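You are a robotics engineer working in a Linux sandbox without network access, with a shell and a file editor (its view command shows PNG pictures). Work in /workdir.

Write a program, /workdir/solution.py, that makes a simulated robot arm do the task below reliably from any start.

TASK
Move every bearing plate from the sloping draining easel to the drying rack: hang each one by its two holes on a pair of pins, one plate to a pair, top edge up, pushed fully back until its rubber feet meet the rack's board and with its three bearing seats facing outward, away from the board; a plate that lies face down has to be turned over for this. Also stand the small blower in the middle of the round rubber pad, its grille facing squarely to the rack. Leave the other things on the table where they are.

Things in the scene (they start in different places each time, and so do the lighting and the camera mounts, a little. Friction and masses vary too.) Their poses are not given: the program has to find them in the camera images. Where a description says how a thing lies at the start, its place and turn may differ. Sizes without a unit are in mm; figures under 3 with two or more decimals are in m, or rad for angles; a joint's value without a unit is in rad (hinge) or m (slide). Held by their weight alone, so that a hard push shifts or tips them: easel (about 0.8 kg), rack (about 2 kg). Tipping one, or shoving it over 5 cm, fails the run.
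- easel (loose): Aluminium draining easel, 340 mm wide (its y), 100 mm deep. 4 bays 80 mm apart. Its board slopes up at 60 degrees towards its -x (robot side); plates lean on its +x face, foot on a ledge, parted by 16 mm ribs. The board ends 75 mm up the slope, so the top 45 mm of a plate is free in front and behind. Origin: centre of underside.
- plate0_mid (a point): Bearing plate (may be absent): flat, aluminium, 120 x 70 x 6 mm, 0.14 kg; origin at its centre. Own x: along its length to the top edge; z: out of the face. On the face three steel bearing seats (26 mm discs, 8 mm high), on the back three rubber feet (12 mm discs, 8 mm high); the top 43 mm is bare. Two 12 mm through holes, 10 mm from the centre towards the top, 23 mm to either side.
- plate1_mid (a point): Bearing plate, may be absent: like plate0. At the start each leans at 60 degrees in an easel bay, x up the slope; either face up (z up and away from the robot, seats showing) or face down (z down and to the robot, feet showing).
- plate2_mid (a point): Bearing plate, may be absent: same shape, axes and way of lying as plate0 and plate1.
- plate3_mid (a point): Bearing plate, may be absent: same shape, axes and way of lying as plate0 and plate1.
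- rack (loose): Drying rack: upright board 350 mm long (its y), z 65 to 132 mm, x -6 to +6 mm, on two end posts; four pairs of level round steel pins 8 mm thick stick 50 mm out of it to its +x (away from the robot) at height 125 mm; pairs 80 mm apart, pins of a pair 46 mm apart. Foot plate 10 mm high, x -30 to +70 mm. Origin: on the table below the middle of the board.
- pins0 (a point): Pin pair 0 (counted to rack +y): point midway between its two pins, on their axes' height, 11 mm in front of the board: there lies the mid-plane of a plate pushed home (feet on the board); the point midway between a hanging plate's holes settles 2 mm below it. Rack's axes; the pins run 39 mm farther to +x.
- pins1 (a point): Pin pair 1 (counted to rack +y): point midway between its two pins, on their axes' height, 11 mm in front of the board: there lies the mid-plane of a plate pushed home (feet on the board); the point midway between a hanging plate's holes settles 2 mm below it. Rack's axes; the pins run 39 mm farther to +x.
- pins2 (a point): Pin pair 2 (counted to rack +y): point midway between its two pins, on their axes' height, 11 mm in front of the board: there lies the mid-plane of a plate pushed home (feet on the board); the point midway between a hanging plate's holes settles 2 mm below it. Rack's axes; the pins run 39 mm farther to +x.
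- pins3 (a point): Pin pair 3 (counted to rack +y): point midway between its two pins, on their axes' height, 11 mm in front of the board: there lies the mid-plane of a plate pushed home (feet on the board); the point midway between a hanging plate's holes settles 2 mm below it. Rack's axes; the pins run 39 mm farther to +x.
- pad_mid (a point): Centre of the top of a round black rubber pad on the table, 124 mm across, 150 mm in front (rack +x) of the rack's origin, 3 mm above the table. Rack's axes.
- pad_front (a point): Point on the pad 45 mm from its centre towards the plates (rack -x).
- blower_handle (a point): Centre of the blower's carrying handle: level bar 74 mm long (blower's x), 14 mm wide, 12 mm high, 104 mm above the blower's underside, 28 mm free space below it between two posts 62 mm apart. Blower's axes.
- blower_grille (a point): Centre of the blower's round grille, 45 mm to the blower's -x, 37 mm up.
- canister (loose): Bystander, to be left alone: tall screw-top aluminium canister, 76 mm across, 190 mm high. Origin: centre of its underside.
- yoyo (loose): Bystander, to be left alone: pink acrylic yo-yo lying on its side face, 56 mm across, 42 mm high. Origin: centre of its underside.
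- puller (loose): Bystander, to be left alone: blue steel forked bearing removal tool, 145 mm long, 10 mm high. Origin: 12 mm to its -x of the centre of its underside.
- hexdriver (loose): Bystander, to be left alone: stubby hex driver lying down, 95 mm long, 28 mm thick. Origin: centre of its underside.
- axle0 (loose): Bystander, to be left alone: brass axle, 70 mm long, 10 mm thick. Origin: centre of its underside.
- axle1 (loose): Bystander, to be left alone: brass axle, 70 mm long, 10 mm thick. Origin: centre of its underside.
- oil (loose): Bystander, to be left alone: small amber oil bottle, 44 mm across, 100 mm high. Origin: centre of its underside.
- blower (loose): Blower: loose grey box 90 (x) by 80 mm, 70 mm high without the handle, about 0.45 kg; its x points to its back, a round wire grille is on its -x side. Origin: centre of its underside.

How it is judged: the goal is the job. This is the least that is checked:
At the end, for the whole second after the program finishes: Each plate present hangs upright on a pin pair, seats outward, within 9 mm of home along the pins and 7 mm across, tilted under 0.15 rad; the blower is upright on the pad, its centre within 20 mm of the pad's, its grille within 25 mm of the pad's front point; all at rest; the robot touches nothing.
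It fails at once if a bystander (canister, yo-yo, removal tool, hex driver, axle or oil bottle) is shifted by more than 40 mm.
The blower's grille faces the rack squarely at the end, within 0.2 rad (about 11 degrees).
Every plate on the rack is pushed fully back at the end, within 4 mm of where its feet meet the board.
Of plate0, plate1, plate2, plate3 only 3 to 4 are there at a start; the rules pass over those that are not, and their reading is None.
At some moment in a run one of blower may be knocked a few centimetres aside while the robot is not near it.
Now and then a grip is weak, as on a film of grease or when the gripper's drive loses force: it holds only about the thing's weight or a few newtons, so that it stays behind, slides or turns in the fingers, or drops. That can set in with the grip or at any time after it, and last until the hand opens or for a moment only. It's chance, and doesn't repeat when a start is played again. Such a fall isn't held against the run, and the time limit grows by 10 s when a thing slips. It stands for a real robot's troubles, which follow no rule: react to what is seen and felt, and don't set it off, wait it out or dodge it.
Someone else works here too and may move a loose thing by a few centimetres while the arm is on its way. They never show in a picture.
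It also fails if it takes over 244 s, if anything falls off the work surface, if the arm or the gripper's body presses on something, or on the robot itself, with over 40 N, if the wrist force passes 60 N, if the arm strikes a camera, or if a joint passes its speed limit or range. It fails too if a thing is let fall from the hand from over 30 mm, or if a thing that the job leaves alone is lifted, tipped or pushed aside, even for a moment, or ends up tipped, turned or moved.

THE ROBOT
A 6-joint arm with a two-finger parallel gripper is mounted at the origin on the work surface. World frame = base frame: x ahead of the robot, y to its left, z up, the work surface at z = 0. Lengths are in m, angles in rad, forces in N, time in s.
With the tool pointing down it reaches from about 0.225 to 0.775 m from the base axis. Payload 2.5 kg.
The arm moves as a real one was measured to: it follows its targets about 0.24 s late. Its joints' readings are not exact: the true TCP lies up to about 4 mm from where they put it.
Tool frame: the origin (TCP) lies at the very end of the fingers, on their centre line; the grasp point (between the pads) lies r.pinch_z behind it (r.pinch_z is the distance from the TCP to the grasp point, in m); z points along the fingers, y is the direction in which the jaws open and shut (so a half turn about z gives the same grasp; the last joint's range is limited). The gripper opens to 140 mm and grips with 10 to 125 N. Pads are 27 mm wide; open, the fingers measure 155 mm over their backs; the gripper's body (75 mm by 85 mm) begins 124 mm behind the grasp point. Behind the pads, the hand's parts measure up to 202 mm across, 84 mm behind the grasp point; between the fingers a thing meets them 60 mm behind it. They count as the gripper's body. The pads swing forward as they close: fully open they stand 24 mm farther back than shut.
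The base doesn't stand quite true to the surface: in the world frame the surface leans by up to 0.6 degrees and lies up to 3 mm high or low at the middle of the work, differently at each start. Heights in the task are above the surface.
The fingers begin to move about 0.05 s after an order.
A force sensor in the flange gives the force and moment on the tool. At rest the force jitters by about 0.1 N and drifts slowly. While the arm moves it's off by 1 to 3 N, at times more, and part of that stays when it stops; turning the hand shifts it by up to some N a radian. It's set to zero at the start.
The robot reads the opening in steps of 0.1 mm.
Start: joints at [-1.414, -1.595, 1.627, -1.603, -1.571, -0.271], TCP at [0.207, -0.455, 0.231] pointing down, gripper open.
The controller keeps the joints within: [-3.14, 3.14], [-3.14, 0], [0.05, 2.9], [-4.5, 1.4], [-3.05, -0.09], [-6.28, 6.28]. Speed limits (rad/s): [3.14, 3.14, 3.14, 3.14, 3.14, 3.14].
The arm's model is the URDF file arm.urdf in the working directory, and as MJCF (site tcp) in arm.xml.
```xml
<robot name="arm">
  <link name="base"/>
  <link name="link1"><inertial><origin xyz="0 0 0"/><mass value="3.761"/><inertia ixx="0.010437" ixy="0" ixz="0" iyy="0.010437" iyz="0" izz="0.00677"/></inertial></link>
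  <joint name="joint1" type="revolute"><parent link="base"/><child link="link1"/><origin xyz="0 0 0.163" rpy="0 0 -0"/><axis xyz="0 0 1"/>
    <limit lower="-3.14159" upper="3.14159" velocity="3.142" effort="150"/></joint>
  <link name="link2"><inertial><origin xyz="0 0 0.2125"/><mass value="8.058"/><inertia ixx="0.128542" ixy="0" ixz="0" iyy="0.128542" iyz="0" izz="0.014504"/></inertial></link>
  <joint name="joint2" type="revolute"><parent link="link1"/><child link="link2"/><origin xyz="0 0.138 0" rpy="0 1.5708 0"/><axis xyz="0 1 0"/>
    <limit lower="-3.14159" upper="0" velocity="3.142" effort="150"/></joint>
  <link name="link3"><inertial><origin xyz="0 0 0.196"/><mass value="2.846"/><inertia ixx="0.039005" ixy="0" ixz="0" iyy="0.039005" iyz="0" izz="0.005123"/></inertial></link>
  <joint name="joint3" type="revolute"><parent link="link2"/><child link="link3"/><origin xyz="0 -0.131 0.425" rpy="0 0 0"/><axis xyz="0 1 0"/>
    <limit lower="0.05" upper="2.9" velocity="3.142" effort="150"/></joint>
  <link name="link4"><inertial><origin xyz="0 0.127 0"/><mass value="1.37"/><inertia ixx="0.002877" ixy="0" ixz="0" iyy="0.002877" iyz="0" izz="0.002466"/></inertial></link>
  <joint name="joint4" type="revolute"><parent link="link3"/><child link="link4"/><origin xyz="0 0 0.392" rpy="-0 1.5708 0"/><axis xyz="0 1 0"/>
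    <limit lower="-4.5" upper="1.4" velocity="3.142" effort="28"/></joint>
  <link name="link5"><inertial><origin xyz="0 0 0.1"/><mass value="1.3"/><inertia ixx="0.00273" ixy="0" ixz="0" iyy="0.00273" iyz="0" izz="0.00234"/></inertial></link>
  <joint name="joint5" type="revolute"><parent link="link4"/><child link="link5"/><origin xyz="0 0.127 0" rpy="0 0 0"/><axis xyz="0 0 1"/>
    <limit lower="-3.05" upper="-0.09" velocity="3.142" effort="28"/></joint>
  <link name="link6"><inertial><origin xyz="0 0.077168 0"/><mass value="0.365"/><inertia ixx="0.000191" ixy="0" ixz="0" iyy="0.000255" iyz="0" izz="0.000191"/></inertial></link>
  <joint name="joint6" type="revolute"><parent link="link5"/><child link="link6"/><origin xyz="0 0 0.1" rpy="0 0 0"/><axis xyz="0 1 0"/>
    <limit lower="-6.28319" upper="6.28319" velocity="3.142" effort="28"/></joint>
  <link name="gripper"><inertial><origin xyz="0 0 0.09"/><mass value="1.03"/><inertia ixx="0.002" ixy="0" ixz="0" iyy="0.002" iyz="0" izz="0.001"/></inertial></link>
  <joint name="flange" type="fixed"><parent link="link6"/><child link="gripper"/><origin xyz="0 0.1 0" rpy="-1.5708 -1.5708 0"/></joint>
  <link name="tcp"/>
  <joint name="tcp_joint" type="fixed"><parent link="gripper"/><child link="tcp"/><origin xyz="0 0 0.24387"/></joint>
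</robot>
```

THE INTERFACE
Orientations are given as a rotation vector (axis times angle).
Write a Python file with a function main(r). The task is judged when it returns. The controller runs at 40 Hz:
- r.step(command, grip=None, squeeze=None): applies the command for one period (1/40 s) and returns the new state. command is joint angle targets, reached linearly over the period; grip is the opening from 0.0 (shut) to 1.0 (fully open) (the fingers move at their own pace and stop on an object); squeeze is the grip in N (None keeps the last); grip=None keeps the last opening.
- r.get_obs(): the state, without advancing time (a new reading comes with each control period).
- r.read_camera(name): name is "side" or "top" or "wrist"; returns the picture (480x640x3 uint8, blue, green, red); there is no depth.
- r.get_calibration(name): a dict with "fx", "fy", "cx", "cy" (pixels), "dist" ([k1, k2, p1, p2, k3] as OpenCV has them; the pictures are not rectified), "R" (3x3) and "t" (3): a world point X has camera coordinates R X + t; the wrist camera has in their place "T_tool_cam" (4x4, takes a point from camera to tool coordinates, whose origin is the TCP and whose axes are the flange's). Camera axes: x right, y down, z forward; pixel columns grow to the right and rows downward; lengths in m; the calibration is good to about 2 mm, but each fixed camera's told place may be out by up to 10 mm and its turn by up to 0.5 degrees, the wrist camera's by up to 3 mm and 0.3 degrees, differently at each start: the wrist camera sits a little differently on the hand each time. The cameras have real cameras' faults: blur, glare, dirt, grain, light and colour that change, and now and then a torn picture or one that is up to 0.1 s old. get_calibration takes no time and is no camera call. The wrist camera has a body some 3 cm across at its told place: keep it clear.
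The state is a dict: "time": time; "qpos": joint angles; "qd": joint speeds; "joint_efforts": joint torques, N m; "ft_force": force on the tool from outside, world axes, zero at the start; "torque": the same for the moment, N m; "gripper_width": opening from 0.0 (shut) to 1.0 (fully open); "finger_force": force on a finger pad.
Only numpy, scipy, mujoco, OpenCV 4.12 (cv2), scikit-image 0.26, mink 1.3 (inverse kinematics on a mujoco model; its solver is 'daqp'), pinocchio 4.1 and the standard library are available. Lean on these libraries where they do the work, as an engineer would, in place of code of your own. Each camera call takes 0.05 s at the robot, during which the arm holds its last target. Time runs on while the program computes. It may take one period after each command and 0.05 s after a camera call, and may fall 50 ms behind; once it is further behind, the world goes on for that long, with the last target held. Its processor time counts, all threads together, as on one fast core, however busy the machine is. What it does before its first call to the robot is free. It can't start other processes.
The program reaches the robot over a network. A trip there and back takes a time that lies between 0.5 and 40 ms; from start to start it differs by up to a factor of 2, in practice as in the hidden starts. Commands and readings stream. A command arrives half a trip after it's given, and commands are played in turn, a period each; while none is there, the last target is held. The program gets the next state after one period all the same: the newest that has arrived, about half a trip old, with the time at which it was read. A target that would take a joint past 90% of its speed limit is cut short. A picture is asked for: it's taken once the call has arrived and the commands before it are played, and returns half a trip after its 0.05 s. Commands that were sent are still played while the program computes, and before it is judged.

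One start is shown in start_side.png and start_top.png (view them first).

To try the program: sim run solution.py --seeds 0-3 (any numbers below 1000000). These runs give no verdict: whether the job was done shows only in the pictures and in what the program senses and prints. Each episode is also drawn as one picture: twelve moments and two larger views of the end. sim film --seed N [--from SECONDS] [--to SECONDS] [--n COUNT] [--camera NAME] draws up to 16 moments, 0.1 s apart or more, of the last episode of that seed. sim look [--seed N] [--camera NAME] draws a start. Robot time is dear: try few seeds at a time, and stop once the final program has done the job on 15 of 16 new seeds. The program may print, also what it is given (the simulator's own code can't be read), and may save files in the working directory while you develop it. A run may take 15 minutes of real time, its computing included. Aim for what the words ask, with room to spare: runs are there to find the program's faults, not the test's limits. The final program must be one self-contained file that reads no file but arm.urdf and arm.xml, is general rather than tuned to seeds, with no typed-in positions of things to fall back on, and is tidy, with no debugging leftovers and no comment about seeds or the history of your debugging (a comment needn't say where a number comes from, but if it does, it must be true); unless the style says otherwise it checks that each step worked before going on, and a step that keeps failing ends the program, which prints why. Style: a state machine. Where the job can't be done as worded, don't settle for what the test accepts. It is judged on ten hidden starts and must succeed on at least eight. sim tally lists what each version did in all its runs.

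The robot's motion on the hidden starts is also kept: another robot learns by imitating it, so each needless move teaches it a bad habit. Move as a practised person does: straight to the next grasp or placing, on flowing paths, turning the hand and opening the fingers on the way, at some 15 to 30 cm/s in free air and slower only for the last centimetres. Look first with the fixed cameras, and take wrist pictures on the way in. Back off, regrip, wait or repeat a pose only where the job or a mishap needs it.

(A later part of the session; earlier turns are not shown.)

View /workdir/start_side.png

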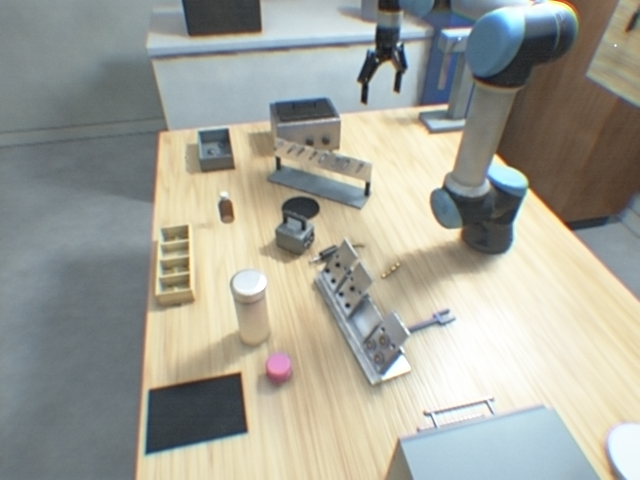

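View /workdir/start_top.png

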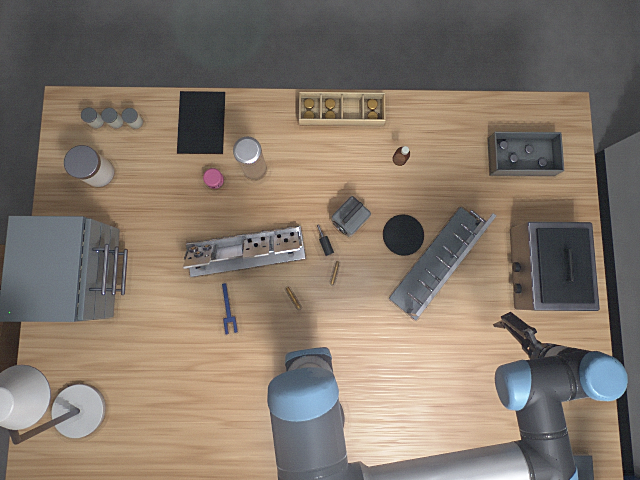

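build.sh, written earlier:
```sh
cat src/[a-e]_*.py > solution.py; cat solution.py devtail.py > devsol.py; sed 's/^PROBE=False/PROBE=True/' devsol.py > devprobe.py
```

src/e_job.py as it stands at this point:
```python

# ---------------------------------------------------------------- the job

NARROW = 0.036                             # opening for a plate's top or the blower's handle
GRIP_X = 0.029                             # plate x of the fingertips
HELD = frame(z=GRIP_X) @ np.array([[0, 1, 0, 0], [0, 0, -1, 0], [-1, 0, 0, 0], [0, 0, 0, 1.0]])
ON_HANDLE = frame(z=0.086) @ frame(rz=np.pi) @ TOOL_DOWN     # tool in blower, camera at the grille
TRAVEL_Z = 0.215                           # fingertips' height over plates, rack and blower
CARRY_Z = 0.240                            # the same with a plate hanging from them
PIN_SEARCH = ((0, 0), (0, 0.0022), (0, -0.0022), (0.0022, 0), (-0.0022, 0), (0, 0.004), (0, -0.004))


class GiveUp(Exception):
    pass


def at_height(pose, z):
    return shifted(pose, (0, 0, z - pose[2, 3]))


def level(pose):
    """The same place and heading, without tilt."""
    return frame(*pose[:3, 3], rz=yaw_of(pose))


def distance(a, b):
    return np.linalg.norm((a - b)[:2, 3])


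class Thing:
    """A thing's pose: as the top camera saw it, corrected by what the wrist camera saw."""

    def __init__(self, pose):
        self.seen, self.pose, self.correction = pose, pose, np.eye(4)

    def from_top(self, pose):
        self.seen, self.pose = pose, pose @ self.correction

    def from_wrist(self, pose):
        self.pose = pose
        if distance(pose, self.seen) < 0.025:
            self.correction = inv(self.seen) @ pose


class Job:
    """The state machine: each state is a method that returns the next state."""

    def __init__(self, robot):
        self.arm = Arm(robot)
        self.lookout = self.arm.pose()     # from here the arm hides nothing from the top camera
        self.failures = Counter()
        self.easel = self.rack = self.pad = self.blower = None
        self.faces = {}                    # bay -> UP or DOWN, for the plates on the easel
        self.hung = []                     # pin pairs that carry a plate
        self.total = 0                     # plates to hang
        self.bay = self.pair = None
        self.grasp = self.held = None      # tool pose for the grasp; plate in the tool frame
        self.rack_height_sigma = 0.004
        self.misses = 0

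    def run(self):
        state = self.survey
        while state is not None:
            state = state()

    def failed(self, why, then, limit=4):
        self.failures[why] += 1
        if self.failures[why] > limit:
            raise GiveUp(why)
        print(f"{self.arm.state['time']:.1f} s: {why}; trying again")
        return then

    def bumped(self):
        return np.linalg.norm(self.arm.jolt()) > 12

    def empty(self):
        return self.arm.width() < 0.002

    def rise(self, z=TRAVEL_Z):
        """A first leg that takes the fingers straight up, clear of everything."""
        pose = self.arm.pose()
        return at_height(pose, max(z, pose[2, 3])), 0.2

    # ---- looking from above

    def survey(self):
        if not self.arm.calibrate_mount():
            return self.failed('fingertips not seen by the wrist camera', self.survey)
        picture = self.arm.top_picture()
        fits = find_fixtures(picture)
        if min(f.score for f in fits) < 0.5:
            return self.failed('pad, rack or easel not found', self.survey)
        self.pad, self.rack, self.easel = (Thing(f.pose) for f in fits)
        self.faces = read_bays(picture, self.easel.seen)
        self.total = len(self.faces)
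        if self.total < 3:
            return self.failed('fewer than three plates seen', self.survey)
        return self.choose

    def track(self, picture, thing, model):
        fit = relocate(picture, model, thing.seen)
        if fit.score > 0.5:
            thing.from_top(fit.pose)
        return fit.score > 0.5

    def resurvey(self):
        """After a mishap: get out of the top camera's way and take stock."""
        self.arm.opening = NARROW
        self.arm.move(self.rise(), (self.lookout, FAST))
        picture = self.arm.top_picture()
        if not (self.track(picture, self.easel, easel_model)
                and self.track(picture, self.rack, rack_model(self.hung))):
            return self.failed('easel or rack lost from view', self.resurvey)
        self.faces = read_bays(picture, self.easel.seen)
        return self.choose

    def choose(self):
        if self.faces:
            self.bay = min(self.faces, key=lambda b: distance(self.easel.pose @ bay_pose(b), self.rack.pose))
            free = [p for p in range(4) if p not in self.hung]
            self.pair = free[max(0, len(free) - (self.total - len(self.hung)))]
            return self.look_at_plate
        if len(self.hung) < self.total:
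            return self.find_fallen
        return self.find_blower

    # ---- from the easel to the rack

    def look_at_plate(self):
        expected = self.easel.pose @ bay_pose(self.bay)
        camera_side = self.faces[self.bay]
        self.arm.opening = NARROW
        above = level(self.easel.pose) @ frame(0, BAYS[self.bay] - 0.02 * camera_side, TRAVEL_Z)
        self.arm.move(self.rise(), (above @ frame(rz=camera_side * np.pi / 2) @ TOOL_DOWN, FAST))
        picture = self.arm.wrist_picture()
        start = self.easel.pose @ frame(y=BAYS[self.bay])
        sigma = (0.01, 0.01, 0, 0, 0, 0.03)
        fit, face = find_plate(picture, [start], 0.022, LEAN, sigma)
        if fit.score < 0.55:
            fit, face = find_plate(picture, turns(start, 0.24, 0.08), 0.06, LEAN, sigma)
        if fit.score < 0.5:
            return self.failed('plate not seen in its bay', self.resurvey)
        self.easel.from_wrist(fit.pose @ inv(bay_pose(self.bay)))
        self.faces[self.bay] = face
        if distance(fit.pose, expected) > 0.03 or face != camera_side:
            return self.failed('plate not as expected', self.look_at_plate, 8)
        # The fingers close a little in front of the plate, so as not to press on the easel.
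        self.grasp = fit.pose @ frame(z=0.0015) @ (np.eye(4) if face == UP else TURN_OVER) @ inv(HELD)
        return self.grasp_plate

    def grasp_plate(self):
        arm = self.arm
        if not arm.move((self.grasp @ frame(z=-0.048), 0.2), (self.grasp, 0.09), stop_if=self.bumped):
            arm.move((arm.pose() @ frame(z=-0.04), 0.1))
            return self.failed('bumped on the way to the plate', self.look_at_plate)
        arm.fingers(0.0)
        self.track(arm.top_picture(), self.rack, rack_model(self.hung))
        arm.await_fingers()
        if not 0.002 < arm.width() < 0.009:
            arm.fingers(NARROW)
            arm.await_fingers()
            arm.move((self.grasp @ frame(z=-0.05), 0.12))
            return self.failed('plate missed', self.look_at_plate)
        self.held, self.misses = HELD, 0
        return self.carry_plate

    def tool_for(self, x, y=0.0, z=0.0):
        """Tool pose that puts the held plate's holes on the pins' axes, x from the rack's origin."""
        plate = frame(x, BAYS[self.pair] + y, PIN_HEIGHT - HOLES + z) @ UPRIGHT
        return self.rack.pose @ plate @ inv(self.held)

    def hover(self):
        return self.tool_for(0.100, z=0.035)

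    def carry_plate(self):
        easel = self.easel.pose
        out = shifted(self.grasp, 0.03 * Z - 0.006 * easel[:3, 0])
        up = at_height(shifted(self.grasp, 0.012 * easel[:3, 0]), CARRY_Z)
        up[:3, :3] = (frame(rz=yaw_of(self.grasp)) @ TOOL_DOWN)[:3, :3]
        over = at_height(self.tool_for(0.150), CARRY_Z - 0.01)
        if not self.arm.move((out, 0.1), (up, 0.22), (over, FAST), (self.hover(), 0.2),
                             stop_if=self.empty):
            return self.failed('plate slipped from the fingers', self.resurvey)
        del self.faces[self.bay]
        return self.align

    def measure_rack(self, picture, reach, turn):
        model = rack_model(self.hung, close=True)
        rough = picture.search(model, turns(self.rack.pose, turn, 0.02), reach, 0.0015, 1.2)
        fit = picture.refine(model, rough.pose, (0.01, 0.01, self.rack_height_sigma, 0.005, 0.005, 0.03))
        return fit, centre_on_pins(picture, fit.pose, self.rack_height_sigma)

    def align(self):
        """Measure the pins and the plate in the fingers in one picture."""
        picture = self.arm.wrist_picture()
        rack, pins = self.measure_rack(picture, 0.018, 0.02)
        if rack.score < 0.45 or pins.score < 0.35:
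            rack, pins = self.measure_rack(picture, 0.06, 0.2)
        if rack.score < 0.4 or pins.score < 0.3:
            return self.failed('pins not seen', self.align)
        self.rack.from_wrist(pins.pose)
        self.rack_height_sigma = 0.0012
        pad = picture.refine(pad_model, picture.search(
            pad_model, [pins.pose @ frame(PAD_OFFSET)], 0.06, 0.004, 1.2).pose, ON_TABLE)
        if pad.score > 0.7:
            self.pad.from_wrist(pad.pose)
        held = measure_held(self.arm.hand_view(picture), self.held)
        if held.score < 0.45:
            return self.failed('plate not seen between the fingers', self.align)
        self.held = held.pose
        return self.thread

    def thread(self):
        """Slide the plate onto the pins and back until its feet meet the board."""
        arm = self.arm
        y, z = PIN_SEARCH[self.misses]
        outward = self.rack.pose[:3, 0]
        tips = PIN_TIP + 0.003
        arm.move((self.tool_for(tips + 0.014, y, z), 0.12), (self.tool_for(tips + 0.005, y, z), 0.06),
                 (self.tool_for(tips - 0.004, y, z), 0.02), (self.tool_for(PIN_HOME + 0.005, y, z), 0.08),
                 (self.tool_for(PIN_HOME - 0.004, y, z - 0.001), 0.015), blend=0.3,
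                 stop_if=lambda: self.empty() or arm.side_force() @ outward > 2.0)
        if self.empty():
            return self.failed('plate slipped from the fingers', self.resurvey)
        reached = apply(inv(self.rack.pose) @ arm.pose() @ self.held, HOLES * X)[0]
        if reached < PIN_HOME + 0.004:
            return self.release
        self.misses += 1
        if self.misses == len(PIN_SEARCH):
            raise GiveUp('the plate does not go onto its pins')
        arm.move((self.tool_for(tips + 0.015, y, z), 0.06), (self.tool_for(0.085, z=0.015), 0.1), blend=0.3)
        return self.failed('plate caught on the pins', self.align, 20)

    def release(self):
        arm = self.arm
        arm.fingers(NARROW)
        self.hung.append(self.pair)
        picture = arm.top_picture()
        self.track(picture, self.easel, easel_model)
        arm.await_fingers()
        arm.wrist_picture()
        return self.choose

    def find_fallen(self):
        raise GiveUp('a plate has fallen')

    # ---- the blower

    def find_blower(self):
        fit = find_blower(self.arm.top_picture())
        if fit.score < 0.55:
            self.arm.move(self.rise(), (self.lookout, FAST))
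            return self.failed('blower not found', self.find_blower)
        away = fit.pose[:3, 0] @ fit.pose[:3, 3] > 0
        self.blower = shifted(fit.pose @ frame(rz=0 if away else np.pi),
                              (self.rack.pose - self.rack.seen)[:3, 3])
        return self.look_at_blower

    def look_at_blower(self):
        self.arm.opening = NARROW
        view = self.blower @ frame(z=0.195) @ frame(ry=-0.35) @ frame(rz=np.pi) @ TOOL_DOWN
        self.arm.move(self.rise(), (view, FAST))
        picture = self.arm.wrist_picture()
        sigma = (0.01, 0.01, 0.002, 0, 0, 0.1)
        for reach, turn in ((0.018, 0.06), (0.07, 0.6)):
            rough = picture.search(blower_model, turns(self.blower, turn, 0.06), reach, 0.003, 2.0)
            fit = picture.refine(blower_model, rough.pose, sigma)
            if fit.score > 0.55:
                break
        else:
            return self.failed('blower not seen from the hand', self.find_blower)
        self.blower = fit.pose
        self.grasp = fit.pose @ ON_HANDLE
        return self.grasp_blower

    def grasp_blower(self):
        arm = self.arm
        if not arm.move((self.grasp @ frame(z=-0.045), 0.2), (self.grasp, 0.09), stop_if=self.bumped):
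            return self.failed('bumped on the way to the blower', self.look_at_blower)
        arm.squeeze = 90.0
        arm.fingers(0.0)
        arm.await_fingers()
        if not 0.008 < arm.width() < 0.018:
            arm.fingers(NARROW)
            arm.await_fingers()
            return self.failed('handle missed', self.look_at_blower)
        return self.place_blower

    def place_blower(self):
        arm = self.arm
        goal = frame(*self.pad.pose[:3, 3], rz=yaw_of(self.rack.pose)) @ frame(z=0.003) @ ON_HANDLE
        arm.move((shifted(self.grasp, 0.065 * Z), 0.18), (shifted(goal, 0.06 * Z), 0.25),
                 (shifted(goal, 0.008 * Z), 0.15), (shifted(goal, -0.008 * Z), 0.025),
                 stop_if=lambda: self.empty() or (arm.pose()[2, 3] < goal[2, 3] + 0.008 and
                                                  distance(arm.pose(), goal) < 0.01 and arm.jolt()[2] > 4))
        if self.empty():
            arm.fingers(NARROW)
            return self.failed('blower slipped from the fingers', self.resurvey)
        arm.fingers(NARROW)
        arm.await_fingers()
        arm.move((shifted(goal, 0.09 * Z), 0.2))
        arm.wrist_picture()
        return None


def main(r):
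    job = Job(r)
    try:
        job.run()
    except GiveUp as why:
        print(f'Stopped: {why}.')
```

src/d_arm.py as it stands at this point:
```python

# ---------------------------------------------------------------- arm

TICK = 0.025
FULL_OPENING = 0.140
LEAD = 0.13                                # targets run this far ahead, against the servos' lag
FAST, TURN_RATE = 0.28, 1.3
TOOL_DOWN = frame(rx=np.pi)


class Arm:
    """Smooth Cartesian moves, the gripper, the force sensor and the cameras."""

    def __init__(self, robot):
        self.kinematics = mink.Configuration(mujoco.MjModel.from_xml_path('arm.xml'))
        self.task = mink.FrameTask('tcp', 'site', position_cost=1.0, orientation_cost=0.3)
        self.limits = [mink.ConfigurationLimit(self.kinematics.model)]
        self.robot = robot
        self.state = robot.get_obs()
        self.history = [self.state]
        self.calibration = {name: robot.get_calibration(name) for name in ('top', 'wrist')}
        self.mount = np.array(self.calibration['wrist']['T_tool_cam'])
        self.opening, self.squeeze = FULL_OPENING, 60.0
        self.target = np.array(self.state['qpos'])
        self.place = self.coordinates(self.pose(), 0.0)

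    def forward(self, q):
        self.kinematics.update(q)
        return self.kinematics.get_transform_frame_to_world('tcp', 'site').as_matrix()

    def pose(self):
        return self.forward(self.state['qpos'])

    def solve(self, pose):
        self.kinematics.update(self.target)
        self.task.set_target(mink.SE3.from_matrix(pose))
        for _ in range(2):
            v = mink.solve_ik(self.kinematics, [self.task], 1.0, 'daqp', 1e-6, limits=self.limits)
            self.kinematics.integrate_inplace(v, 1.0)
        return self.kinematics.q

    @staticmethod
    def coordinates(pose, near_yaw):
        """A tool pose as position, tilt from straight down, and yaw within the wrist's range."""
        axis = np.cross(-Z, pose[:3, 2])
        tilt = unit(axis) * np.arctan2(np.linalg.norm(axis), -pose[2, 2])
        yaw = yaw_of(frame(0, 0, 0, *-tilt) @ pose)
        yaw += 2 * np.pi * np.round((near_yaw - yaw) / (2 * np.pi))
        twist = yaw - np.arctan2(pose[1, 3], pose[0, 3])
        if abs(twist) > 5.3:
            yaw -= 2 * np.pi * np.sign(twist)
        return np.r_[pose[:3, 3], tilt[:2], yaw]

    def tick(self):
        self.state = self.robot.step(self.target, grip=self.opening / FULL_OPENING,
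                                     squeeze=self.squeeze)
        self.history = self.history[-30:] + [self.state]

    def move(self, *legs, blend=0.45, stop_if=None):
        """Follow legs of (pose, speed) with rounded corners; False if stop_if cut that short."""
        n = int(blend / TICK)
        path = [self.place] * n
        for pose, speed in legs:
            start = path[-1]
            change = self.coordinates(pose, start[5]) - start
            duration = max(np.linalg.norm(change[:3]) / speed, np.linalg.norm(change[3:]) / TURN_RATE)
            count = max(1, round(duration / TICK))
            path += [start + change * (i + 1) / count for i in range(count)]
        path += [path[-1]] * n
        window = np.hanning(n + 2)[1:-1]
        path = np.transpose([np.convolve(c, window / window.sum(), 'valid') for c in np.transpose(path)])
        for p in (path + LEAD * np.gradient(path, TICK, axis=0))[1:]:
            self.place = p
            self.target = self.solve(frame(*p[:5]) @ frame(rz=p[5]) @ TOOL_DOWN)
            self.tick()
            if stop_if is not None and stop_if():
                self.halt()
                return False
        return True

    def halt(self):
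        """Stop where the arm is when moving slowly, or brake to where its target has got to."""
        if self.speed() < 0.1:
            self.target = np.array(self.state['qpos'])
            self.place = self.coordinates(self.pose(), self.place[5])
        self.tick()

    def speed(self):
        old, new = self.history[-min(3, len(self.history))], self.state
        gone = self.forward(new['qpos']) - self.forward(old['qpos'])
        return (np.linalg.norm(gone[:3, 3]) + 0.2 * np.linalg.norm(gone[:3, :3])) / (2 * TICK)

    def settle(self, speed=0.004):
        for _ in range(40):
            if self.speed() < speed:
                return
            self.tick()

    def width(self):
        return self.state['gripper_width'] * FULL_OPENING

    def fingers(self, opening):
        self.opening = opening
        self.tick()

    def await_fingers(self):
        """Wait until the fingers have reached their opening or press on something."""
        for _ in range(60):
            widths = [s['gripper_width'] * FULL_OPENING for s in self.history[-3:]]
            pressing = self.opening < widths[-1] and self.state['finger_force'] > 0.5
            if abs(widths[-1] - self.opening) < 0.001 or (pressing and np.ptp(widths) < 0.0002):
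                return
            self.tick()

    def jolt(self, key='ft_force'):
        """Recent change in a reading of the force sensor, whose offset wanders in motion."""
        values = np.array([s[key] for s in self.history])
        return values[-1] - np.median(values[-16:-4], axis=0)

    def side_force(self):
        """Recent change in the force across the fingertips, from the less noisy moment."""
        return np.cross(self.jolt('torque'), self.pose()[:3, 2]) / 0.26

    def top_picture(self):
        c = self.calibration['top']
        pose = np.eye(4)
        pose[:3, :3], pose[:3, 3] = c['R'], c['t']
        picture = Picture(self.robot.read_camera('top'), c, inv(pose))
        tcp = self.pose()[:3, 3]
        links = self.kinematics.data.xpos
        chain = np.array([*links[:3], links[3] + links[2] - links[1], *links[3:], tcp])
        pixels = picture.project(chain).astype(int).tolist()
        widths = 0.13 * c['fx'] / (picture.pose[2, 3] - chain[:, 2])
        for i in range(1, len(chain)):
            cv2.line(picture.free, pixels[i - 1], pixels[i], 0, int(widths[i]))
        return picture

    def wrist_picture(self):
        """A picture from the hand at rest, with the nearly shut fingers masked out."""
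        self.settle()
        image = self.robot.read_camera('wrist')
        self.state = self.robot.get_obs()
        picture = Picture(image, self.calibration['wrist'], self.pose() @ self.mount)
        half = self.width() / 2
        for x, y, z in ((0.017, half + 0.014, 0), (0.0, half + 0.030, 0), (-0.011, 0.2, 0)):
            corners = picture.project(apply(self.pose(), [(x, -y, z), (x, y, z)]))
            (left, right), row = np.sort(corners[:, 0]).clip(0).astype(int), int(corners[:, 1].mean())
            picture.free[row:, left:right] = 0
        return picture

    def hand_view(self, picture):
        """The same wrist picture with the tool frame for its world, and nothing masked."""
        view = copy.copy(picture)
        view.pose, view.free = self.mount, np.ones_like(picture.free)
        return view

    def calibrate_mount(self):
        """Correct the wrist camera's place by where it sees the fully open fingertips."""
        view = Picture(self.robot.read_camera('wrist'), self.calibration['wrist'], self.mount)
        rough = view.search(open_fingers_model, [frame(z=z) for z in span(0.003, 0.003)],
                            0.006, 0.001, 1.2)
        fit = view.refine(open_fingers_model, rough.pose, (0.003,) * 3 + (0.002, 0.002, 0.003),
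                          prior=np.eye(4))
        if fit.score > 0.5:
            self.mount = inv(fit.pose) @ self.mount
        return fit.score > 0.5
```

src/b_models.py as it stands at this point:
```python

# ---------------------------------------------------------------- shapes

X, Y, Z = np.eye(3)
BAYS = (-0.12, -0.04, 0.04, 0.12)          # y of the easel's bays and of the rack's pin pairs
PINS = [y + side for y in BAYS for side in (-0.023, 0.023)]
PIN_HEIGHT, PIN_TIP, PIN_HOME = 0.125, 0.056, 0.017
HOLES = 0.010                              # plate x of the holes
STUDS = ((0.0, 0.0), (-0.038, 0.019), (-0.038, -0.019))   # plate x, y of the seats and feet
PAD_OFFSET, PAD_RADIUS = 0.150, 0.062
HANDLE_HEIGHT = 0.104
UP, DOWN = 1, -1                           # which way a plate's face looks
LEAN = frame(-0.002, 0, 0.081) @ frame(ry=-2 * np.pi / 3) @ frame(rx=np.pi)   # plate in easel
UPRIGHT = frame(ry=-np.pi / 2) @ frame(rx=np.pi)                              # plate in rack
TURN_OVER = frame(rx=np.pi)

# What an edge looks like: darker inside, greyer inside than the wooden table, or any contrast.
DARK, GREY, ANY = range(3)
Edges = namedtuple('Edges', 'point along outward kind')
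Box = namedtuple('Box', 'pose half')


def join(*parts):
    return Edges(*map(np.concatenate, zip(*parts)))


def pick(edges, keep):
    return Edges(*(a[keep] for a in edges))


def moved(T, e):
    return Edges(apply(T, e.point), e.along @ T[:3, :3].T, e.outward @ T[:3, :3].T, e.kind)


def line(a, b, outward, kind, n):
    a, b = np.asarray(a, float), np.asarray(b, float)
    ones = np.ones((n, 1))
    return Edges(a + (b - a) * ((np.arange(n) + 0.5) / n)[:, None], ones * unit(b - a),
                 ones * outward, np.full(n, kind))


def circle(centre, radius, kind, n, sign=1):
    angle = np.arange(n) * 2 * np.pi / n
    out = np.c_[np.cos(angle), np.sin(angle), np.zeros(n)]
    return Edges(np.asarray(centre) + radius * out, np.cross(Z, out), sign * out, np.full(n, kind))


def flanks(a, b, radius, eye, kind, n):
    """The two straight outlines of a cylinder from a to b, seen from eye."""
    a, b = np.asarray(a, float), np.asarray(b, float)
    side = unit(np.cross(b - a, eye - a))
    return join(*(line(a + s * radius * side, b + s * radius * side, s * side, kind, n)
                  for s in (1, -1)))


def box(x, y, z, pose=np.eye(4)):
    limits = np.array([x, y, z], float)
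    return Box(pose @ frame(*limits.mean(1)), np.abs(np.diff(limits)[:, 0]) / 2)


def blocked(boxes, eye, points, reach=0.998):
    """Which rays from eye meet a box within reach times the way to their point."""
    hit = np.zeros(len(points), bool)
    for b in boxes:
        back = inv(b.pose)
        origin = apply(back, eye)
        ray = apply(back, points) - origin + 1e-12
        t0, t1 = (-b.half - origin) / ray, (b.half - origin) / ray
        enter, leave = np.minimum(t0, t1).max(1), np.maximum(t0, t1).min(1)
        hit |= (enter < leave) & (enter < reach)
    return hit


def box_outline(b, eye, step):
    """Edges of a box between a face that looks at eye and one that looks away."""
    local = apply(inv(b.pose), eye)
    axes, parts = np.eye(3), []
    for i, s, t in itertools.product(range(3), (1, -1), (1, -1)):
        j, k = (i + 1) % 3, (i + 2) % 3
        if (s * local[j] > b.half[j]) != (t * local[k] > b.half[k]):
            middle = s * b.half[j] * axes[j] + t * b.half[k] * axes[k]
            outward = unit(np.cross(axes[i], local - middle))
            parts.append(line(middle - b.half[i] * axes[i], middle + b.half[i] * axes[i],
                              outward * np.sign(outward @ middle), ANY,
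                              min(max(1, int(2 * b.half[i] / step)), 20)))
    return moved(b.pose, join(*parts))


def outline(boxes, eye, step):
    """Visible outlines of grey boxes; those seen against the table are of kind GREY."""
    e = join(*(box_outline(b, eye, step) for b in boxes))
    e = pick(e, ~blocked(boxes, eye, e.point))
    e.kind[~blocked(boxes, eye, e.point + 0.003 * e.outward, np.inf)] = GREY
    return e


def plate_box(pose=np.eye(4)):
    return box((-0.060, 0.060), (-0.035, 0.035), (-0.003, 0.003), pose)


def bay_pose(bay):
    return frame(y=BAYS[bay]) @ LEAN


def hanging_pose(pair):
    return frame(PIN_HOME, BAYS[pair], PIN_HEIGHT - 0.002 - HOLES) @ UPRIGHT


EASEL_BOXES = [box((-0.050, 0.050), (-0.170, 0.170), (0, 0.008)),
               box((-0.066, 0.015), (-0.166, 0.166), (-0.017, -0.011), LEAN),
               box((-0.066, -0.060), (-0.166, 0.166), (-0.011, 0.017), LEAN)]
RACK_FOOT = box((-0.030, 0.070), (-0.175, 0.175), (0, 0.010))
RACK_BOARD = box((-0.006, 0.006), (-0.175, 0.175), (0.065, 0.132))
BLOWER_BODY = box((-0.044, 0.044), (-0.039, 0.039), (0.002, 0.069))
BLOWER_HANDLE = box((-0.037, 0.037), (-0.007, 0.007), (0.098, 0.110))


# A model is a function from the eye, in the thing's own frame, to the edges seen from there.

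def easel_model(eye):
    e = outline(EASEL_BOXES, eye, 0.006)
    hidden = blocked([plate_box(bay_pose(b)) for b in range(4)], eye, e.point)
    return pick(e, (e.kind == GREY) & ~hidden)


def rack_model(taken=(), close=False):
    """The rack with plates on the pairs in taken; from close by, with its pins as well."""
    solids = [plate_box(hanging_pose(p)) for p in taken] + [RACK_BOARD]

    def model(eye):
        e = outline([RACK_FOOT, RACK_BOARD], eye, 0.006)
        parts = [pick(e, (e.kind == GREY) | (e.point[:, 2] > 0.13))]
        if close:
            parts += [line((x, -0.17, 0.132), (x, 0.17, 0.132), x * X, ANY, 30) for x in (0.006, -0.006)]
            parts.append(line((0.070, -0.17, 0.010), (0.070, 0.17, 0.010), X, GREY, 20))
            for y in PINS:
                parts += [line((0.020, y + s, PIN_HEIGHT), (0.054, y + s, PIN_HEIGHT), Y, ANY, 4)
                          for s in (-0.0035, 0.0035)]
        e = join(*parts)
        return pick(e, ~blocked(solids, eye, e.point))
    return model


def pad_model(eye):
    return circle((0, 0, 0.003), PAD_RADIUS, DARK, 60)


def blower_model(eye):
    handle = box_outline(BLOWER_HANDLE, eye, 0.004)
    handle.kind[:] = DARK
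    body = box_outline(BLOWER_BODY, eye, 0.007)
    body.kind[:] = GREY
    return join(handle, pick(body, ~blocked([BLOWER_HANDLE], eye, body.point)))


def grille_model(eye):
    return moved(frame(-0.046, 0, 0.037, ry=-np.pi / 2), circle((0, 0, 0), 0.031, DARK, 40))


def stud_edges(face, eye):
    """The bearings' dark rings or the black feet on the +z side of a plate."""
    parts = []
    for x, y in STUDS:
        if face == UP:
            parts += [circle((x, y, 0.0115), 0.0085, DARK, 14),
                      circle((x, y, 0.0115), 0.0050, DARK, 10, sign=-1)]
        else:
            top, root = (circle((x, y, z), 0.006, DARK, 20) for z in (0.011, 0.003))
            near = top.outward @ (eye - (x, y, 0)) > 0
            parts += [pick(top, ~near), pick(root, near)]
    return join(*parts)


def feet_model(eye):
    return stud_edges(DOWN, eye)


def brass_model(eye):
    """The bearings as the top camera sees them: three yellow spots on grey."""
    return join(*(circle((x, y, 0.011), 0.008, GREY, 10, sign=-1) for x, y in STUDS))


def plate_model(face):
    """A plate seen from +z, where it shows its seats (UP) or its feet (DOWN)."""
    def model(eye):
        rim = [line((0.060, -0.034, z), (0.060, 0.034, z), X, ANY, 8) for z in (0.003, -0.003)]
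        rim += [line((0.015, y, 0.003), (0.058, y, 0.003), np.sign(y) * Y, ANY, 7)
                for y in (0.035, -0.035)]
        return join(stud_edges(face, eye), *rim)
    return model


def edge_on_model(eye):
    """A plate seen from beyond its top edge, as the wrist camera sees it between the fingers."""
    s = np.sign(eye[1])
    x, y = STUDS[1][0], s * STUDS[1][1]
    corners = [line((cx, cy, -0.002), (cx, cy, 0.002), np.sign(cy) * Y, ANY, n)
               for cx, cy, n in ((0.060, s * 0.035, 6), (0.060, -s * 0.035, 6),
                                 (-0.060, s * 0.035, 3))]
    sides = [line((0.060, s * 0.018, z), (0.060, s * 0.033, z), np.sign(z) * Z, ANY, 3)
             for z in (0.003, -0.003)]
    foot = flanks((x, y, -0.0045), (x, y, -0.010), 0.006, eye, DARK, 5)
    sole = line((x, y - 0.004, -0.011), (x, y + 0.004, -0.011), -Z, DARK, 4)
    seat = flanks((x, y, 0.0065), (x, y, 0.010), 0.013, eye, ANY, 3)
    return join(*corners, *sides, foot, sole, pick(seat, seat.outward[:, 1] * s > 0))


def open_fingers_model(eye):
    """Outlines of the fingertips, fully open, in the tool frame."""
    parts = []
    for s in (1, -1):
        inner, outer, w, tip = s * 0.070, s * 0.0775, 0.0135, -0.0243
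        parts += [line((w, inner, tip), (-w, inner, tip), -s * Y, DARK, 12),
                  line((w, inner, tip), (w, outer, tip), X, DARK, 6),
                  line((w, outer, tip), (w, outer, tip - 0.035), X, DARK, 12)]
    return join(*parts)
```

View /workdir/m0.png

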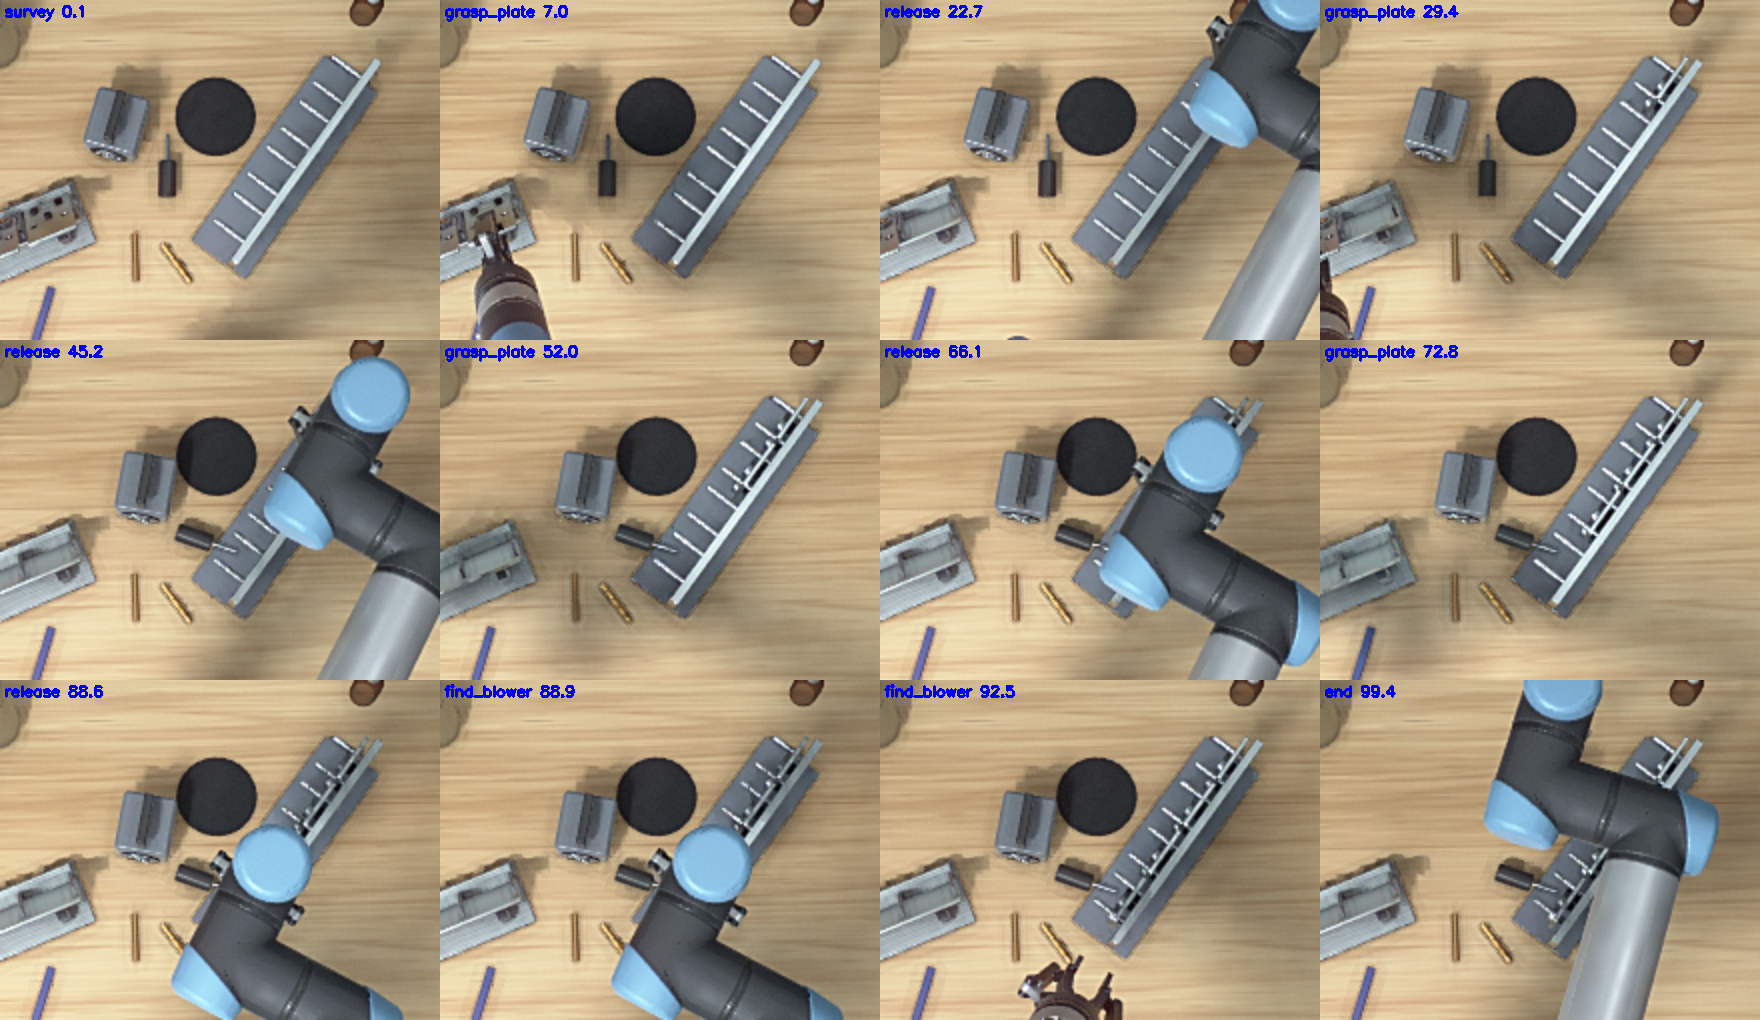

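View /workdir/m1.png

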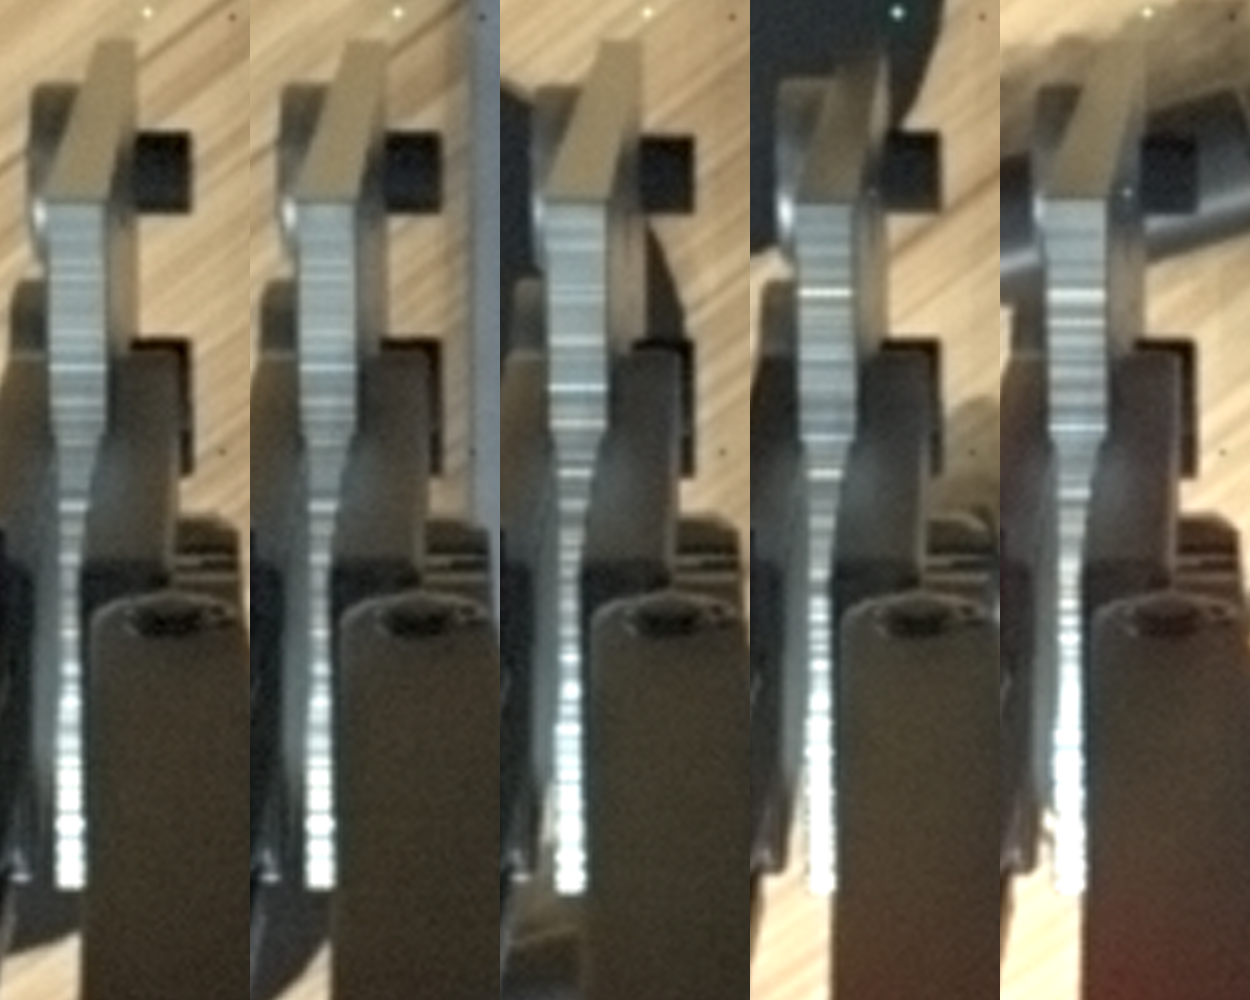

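```bash
cd /workdir; python - <<'E'
s=open('src/e_job.py').read()
s=s.replace('''            free = [p for p in range(4) if p not in self.hung]
            self.pair = free[max(0, len(free) - (self.total - len(self.hung)))]
''','''            self.pair = max(p for p in range(4) if p not in self.hung)
''')
s=s.replace("camera_side = self.faces[self.bay]","camera_side = -self.faces[self.bay]").replace("face != camera_side","face == camera_side")
s=s.replace('''        self.faces = read_bays(picture, self.easel.seen)
        self.total''','''        blower = find_blower(picture)
        self.blower = Thing(blower.pose)
        self.faces = read_bays(picture, self.easel.seen)
        self.total''')
s=s.replace('''        fit = find_blower(self.arm.top_picture())
        if fit.score < 0.55:
            self.arm.move(self.rise(), (self.lookout, FAST))
            return self.failed('blower not found', self.find_blower)
        away = fit.pose[:3, 0] @ fit.pose[:3, 3] > 0
        self.blower = shifted(fit.pose @ frame(rz=0 if away else np.pi),
                              (self.rack.pose - self.rack.seen)[:3, 3])
''','''        self.track(self.arm.top_picture(), self.blower, blower_model)
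        fit = self.blower
        away = fit.pose[:3, 0] @ fit.pose[:3, 3] > 0
        self.blower = shifted(fit.pose @ frame(rz=0 if away else np.pi),
                              (self.rack.pose - self.rack.seen)[:3, 3])
''')
s=s.replace("(shifted(goal, -0.008 * Z), 0.025)","(shifted(goal, -0.008 * Z), 0.014)").replace("arm.jolt()[2] > 4","arm.jolt()[2] > 2.5").replace("arm.squeeze = 90.0","arm.squeeze = 60.0")
open('src/e_job.py','w').write(s)
s=open('src/d_arm.py').read()
s=s.replace("FULL_OPENING, 60.0","FULL_OPENING, 40.0").replace("0.28, 1.3","0.28, 1.5")
open('src/d_arm.py','w').write(s)
s=open('src/b_models.py').read()
s=s.replace('''    corners = [line((cx, cy, -0.002), (cx, cy, 0.002), np.sign(cy) * Y, ANY, n)
               for cx, cy, n in ((0.060, s * 0.035, 6), (0.060, -s * 0.035, 6),
                                 (-0.060, s * 0.035, 3))]''','''    corners = [line((cx, cy, z), (cx, cy, 0.002), np.sign(cy) * Y, ANY, n)
               for cx, cy, z, n in ((0.060, s * 0.035, -0.002, 6), (0.060, -s * 0.035, 0.0, 6),
                                    (-0.060, s * 0.035, -0.002, 3))]''')
open('src/b_models.py','w').write(s)
E
sh build.sh; sim run devprobe.py --seeds 2-7 | grep -v -E "choose|carry_plate|thread|look_at_plate|grasp_plate"
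```

```text
seed 2: ran (89.31 s, 0.56 s of it while the program computed)
  peaks (forces smoothed over 0.04 s; joint_speed as a share of its limit): {'wrist_N': 17.38, 'joint_speed': 0.66}; upsets: ['rack was moved 19 mm at 9.4 s', 'blower knocked at 41.0 s']
  printed:
    0.0 survey w=140.0 f=0 
          find_plate 0.68 face -1 d=[-12.1   2.3   0.    0.4]
    8.3 align w=4.3 f=42 
          centre_on_pins 0.89 shift [ 2.2 -1.8] rack [ 456.6 -360.3   -3.3   47.8] tilt [-0.36 -0.  ]
          measure_held 0.89 [-2.2 -0.8  0.3 -0.2]
    10.9 s: plate caught on the pins; trying again
    10.9 align w=4.3 f=42 
          centre_on_pins 0.84 shift [ 4.2 -0.9] rack [ 434.7 -368.8   -3.3   49.7] tilt [-0.44  0.83]
          measure_held 0.88 [-2.3 -0.8  0.4 -0.3]
    13.0 s: plate caught on the pins; trying again
    13.0 align w=4.3 f=42 
          centre_on_pins 0.89 shift [0.6 0.1] rack [ 435.  -372.    -4.    50.9] tilt [-0.21  0.08]
          measure_held 0.87 [-2.5 -0.9  0.4 -0.3]
    15.2 release w=4.3 f=42 x=16.4
          TRUTH centre y,z [-0.12 -0.37] range 4.559457911794726 4.313953867943393
          find_plate 0.68 face 1 d=[-1.8 -3.2  0.   0.6]
    31.0 align w=4.4 f=41 
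          centre_on_pins 0.92 shift [-1.7 -0.3] rack [ 435.2 -372.    -3.5   51. ] tilt [-0.2   0.06]
          measure_held 0.84 [-1.7 -0.4  0.1  0.1]
    33.2 release w=4.4 f=41 x=16.4
          TRUTH centre y,z [-0.46  0.11] range 4.609735853488263 4.2705024667515215
          find_plate 0.62 face -1 d=[ 2.4  2.7 -0.  -1. ]
    49.7 align w=4.4 f=42 
          centre_on_pins 0.87 shift [1.  0.2] rack [ 434.8 -371.3   -3.7   51. ] tilt [0.01 0.44]
          measure_held 0.76 [-0.8 -0.8  0.3 -0.3]
    51.9 release w=4.4 f=42 x=16.5
          TRUTH centre y,z [-0.22 -0.04] range 4.523568033863466 4.321784835203346
          find_plate 0.69 face 1 d=[-2.1 -3.2  0.   0.7]
    69.6 align w=4.4 f=42 
          centre_on_pins 0.88 shift [ 0.7 -0. ] rack [ 435.1 -371.5   -3.9   50.9] tilt [0.05 0.24]
          measure_held 0.88 [-1.  -0.3  0.1  0.4]
    71.8 release w=4.4 f=42 x=16.5
          TRUTH centre y,z [-0.54  0.35] range 4.572252001387694 4.26344021488903
    79.4 find_blower w=35.9 f=0 
    79.4 look_at_blower w=35.9 f=0 
    82.0 grasp_blower w=36.0 f=0 
    83.6 place_blower w=11.6 f=61 
    key 674651
seed 3: ran (79.19 s, 0.46 s of it while the program computed)
  peaks (forces smoothed over 0.04 s; joint_speed as a share of its limit): {'wrist_N': 14.07, 'joint_speed': 0.75}; upsets: ['rack was moved 25 mm at 1.9 s', 'blower knocked at 33.8 s']
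  printed:
    0.0 survey w=140.0 f=0 
          find_plate 0.66 face 1 d=[-2.   5.9  0.   0.5]
    7.5 align w=4.2 f=42 
          centre_on_pins 0.87 shift [0.7 0.4] rack [ 540.8 -165.4   -4.    49.3] tilt [ 0.34 -0.45]
          measure_held 0.83 [-4.3 -1.2  0.2 -0. ]
    9.8 release w=4.2 f=42 x=16.4
          TRUTH centre y,z [-0.06  0.16] range 4.648050834652806 4.352826297687448
          find_plate 0.65 face 1 d=[0.5 2.8 0.  0.2]
    24.2 align w=4.3 f=42 
          centre_on_pins 0.85 shift [0.5 0.1] rack [ 540.4 -165.6   -4.    49.6] tilt [ 0.24 -0.34]
          measure_held 0.89 [-6.5 -1.3  0.3 -0.2]
    26.4 release w=4.3 f=42 x=16.5
          TRUTH centre y,z [ 0.23 -2.22] range 4.607948249216655 4.344540445686662
          find_plate 0.77 face -1 d=[ 1.1  3.1 -0.  -1. ]
    41.6 align w=4.3 f=42 
          centre_on_pins 0.81 shift [0.5 0.4] rack [ 539.1 -165.    -4.3   49.7] tilt [0.44 0.24]
          measure_held 0.90 [-5.3 -1.1  0.8 -0.4]
    43.8 release w=4.3 f=42 x=16.8
          TRUTH centre y,z [ 0.35 -0.84] range 4.598939166419153 4.0604133404903155
          find_plate 0.76 face -1 d=[-1.2  2.   0.   0.2]
    60.0 align w=4.3 f=42 
          centre_on_pins 0.79 shift [0.  0.5] rack [ 538.9 -164.6   -4.2   49.4] tilt [0.56 0.32]
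          measure_held 0.95 [-5.3 -1.   0.8 -0.3]
    62.1 release w=4.3 f=42 x=17.2
          TRUTH centre y,z [0.11 0.21] range 4.565839428945159 3.939779690156617
    69.6 find_blower w=35.9 f=0 
    69.6 look_at_blower w=35.9 f=0 
    72.5 grasp_blower w=36.0 f=0 
    74.0 place_blower w=11.4 f=61 
    key 375724
seed 4: ran (10.29 s, 0.18 s of it while the program computed)
  peaks (forces smoothed over 0.04 s; joint_speed as a share of its limit): {'wrist_N': 2.95, 'joint_speed': 0.71}
  printed:
    /workdir/devprobe.py:537: RuntimeWarning: divide by zero encountered in log
      slope = np.abs(np.gradient(np.log(profile), step))
    /workdir/devprobe.py:537: RuntimeWarning: invalid value encountered in log
      slope = np.abs(np.gradient(np.log(profile), step))
    numpy/lib/_function_base_impl.py:1305: RuntimeWarning: invalid value encountered in subtract
      out[tuple(slice1)] = (f[tuple(slice4)] - f[tuple(slice2)]) / (2. * ax_dx)
    numpy/lib/_function_base_impl.py:1327: RuntimeWarning: invalid value encountered in scalar subtract
      out[tuple(slice1)] = (f[tuple(slice2)] - f[tuple(slice3)]) / dx_0
    /workdir/devprobe.py:308: RuntimeWarning: invalid value encountered in cast
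      u, v = np.rint(pixels).astype(int).T
    numpy/linalg/_linalg.py:2431: RuntimeWarning: invalid value encountered in det
      r = _umath_linalg.det(a, signature=signature)
    0.0 survey w=140.0 f=0 
          find_plate 0.85 face -1 d=[ 6.4  4.4 -0.   0.3]
    8.6 align w=4.5 f=42 
          centre_on_pins nan shift [nan nan] rack [ nan  nan  nan 49.6] tilt [-0.24  0.4 ]
    Traceback (most recent call last):
      File "/workdir/devprobe.py", line 1072, in main
        state=state()
      File "/workdir/devprobe.py", line 920, in align
        pad = picture.refine(pad_model, picture.search(
      File "/workdir/devprobe.py", line 387, in refine
        p = np.r_[offset[:3, 3], rotvec(offset[:3, :3])] / sigma
                                 ~~~~~~^^^^^^^^^^^^^^^^
      File "/workdir/devprobe.py", line 48, in rotvec
        return Rotation.from_matrix(R).as_rotvec()
               ~~~~~~~~~~~~~~~~~~~~^^^
      File "scipy/spatial/transform/_rotation.pyx", line 1159, in scipy.spatial.transform._rotation.Rotation.from_matrix
    numpy.linalg.LinAlgError: SVD did not converge
    
    key 549604
seed 5: ran (2.79 s, 0.7 s of it while the program computed)
  peaks (forces smoothed over 0.04 s; joint_speed as a share of its limit): {'wrist_N': 0.03, 'joint_speed': 0.0}
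  printed:
    0.0 survey w=140.0 f=0 
    0.0 s: fewer than three plates seen; trying again
    0.0 survey w=140.0 f=0 
    0.0 s: fewer than three plates seen; trying again
    0.0 survey w=140.0 f=0 
    0.0 s: fewer than three plates seen; trying again
    0.0 survey w=140.0 f=0 
    0.0 s: fewer than three plates seen; trying again
    0.0 survey w=140.0 f=0 
    GIVEUP fewer than three plates seen
    key 289813
seed 6: ran (62.29 s, 0.45 s of it while the program computed)
  peaks (forces smoothed over 0.04 s; joint_speed as a share of its limit): {'wrist_N': 13.84, 'joint_speed': 0.68}; upsets: ['blower knocked at 7.4 s']
  printed:
    0.0 survey w=140.0 f=0 
          find_plate 0.73 face -1 d=[ 3.8  9.6 -0.   0.1]
    8.1 align w=4.5 f=42 
          centre_on_pins 0.83 shift [ 0.8 -1.4] rack [ 507.3 -224.3    0.7   51.7] tilt [-0.16 -0.08]
          measure_held 0.63 [-3.  -0.8  0.1 -0.3]
    10.3 release w=4.5 f=42 x=16.4
          TRUTH centre y,z [ 0.75 -2.03] range 4.607012118916565 4.219621348522343
          find_plate 0.62 face 1 d=[-0.2 -6.  -0.  -0.5]
    24.8 align w=4.5 f=42 
          centre_on_pins 0.81 shift [0.6 0.2] rack [ 507.1 -224.3    1.9   51.9] tilt [-0.12 -0.  ]
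          measure_held 0.65 [ 0.4  0.  -0.2  0.1]
    27.0 release w=4.5 f=42 x=16.4
          TRUTH centre y,z [-0.14 -0.49] range 4.5658083012306285 4.29579929433721
          find_plate 0.61 face 1 d=[-1.  -0.3 -0.   0.4]
    42.4 align w=4.5 f=42 
          centre_on_pins 0.75 shift [0.5 0. ] rack [ 505.9 -223.4    1.7   52. ] tilt [-0.15  0.65]
          measure_held 0.54 [-0.4 -0.3 -0.1 -0.1]
    44.6 release w=4.5 f=42 x=16.5
          TRUTH centre y,z [ 0.07 -1.2 ] range 4.566574128959402 4.0224241267246
    52.1 find_blower w=35.9 f=0 
    52.1 look_at_blower w=35.9 f=0 
    54.8 grasp_blower w=36.0 f=0 
    56.4 place_blower w=11.7 f=61 
    key 694700
seed 7: ran (78.64 s, 0.23 s of it while the program computed)
  peaks (forces smoothed over 0.04 s; joint_speed as a share of its limit): {'wrist_N': 13.39, 'joint_speed': 0.73}; upsets: ['blower knocked at 11.9 s']
  printed:
    0.0 survey w=140.0 f=0 
          find_plate 0.67 face 1 d=[-3.2  2.   0.   0.1]
    7.3 align w=4.4 f=42 
          centre_on_pins 0.93 shift [-0.8 -0.5] rack [ 509.7 -265.1   -2.    58.7] tilt [ 0.24 -0.24]
          measure_held 0.89 [-3.8 -0.6  0.3  0.6]
    9.4 release w=4.4 f=42 x=16.8
          TRUTH centre y,z [-0.15 -1.85] range 4.556234991144034 4.24350211965982
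          find_plate 0.82 face -1 d=[ 1.1  2.  -0.  -0.8]
    23.8 align w=4.5 f=42 
          centre_on_pins 0.86 shift [0.5 0.6] rack [ 509.7 -265.    -1.8   59. ] tilt [ 0.31 -0.17]
          measure_held 0.87 [-2.  -0.4  0.2 -0.7]
    26.0 release w=4.5 f=42 x=16.8
          TRUTH centre y,z [-0.19 -0.24] range 4.554354352345566 4.361414596151775
          find_plate 0.71 face 1 d=[-2.6 -0.5  0.   1. ]
    40.9 align w=4.5 f=41 
          centre_on_pins 0.89 shift [0.5 0.6] rack [ 508.9 -264.2   -2.4   58.9] tilt [0.45 0.3 ]
          measure_held 0.82 [-2.9 -0.8  0.3  0.3]
    43.0 release w=4.5 f=41 x=17.2
          TRUTH centre y,z [-0.09 -2.01] range 4.515480367581065 4.232534986789105
          find_plate 0.79 face -1 d=[ 2.3 -1.2  0.  -0.8]
    58.5 align w=4.3 f=43 
          centre_on_pins 0.78 shift [0.5 0. ] rack [ 508.8 -263.5   -2.8   58.6] tilt [0.49 0.37]
          measure_held 0.89 [-3.1 -0.3  0.2 -0.8]
    60.6 release w=4.3 f=43 x=17.2
          TRUTH centre y,z [-0.53  0.77] range 4.523197715638916 4.276346841645837
    68.2 find_blower w=35.9 f=0 
    68.2 look_at_blower w=35.9 f=0 
    71.4 grasp_blower w=36.0 f=0 
    72.9 place_blower w=11.7 f=61 
    key 193139
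seed 2 drawn, picture: /workdir/pics/film_35_2.png
seed 3 drawn, picture: /workdir/pics/film_35_3.png
seed 4 drawn, picture: /workdir/pics/film_35_4.png
seed 6 drawn, picture: /workdir/pics/film_35_6.png
seed 7 drawn, picture: /workdir/pics/film_35_7.png
6 run
```

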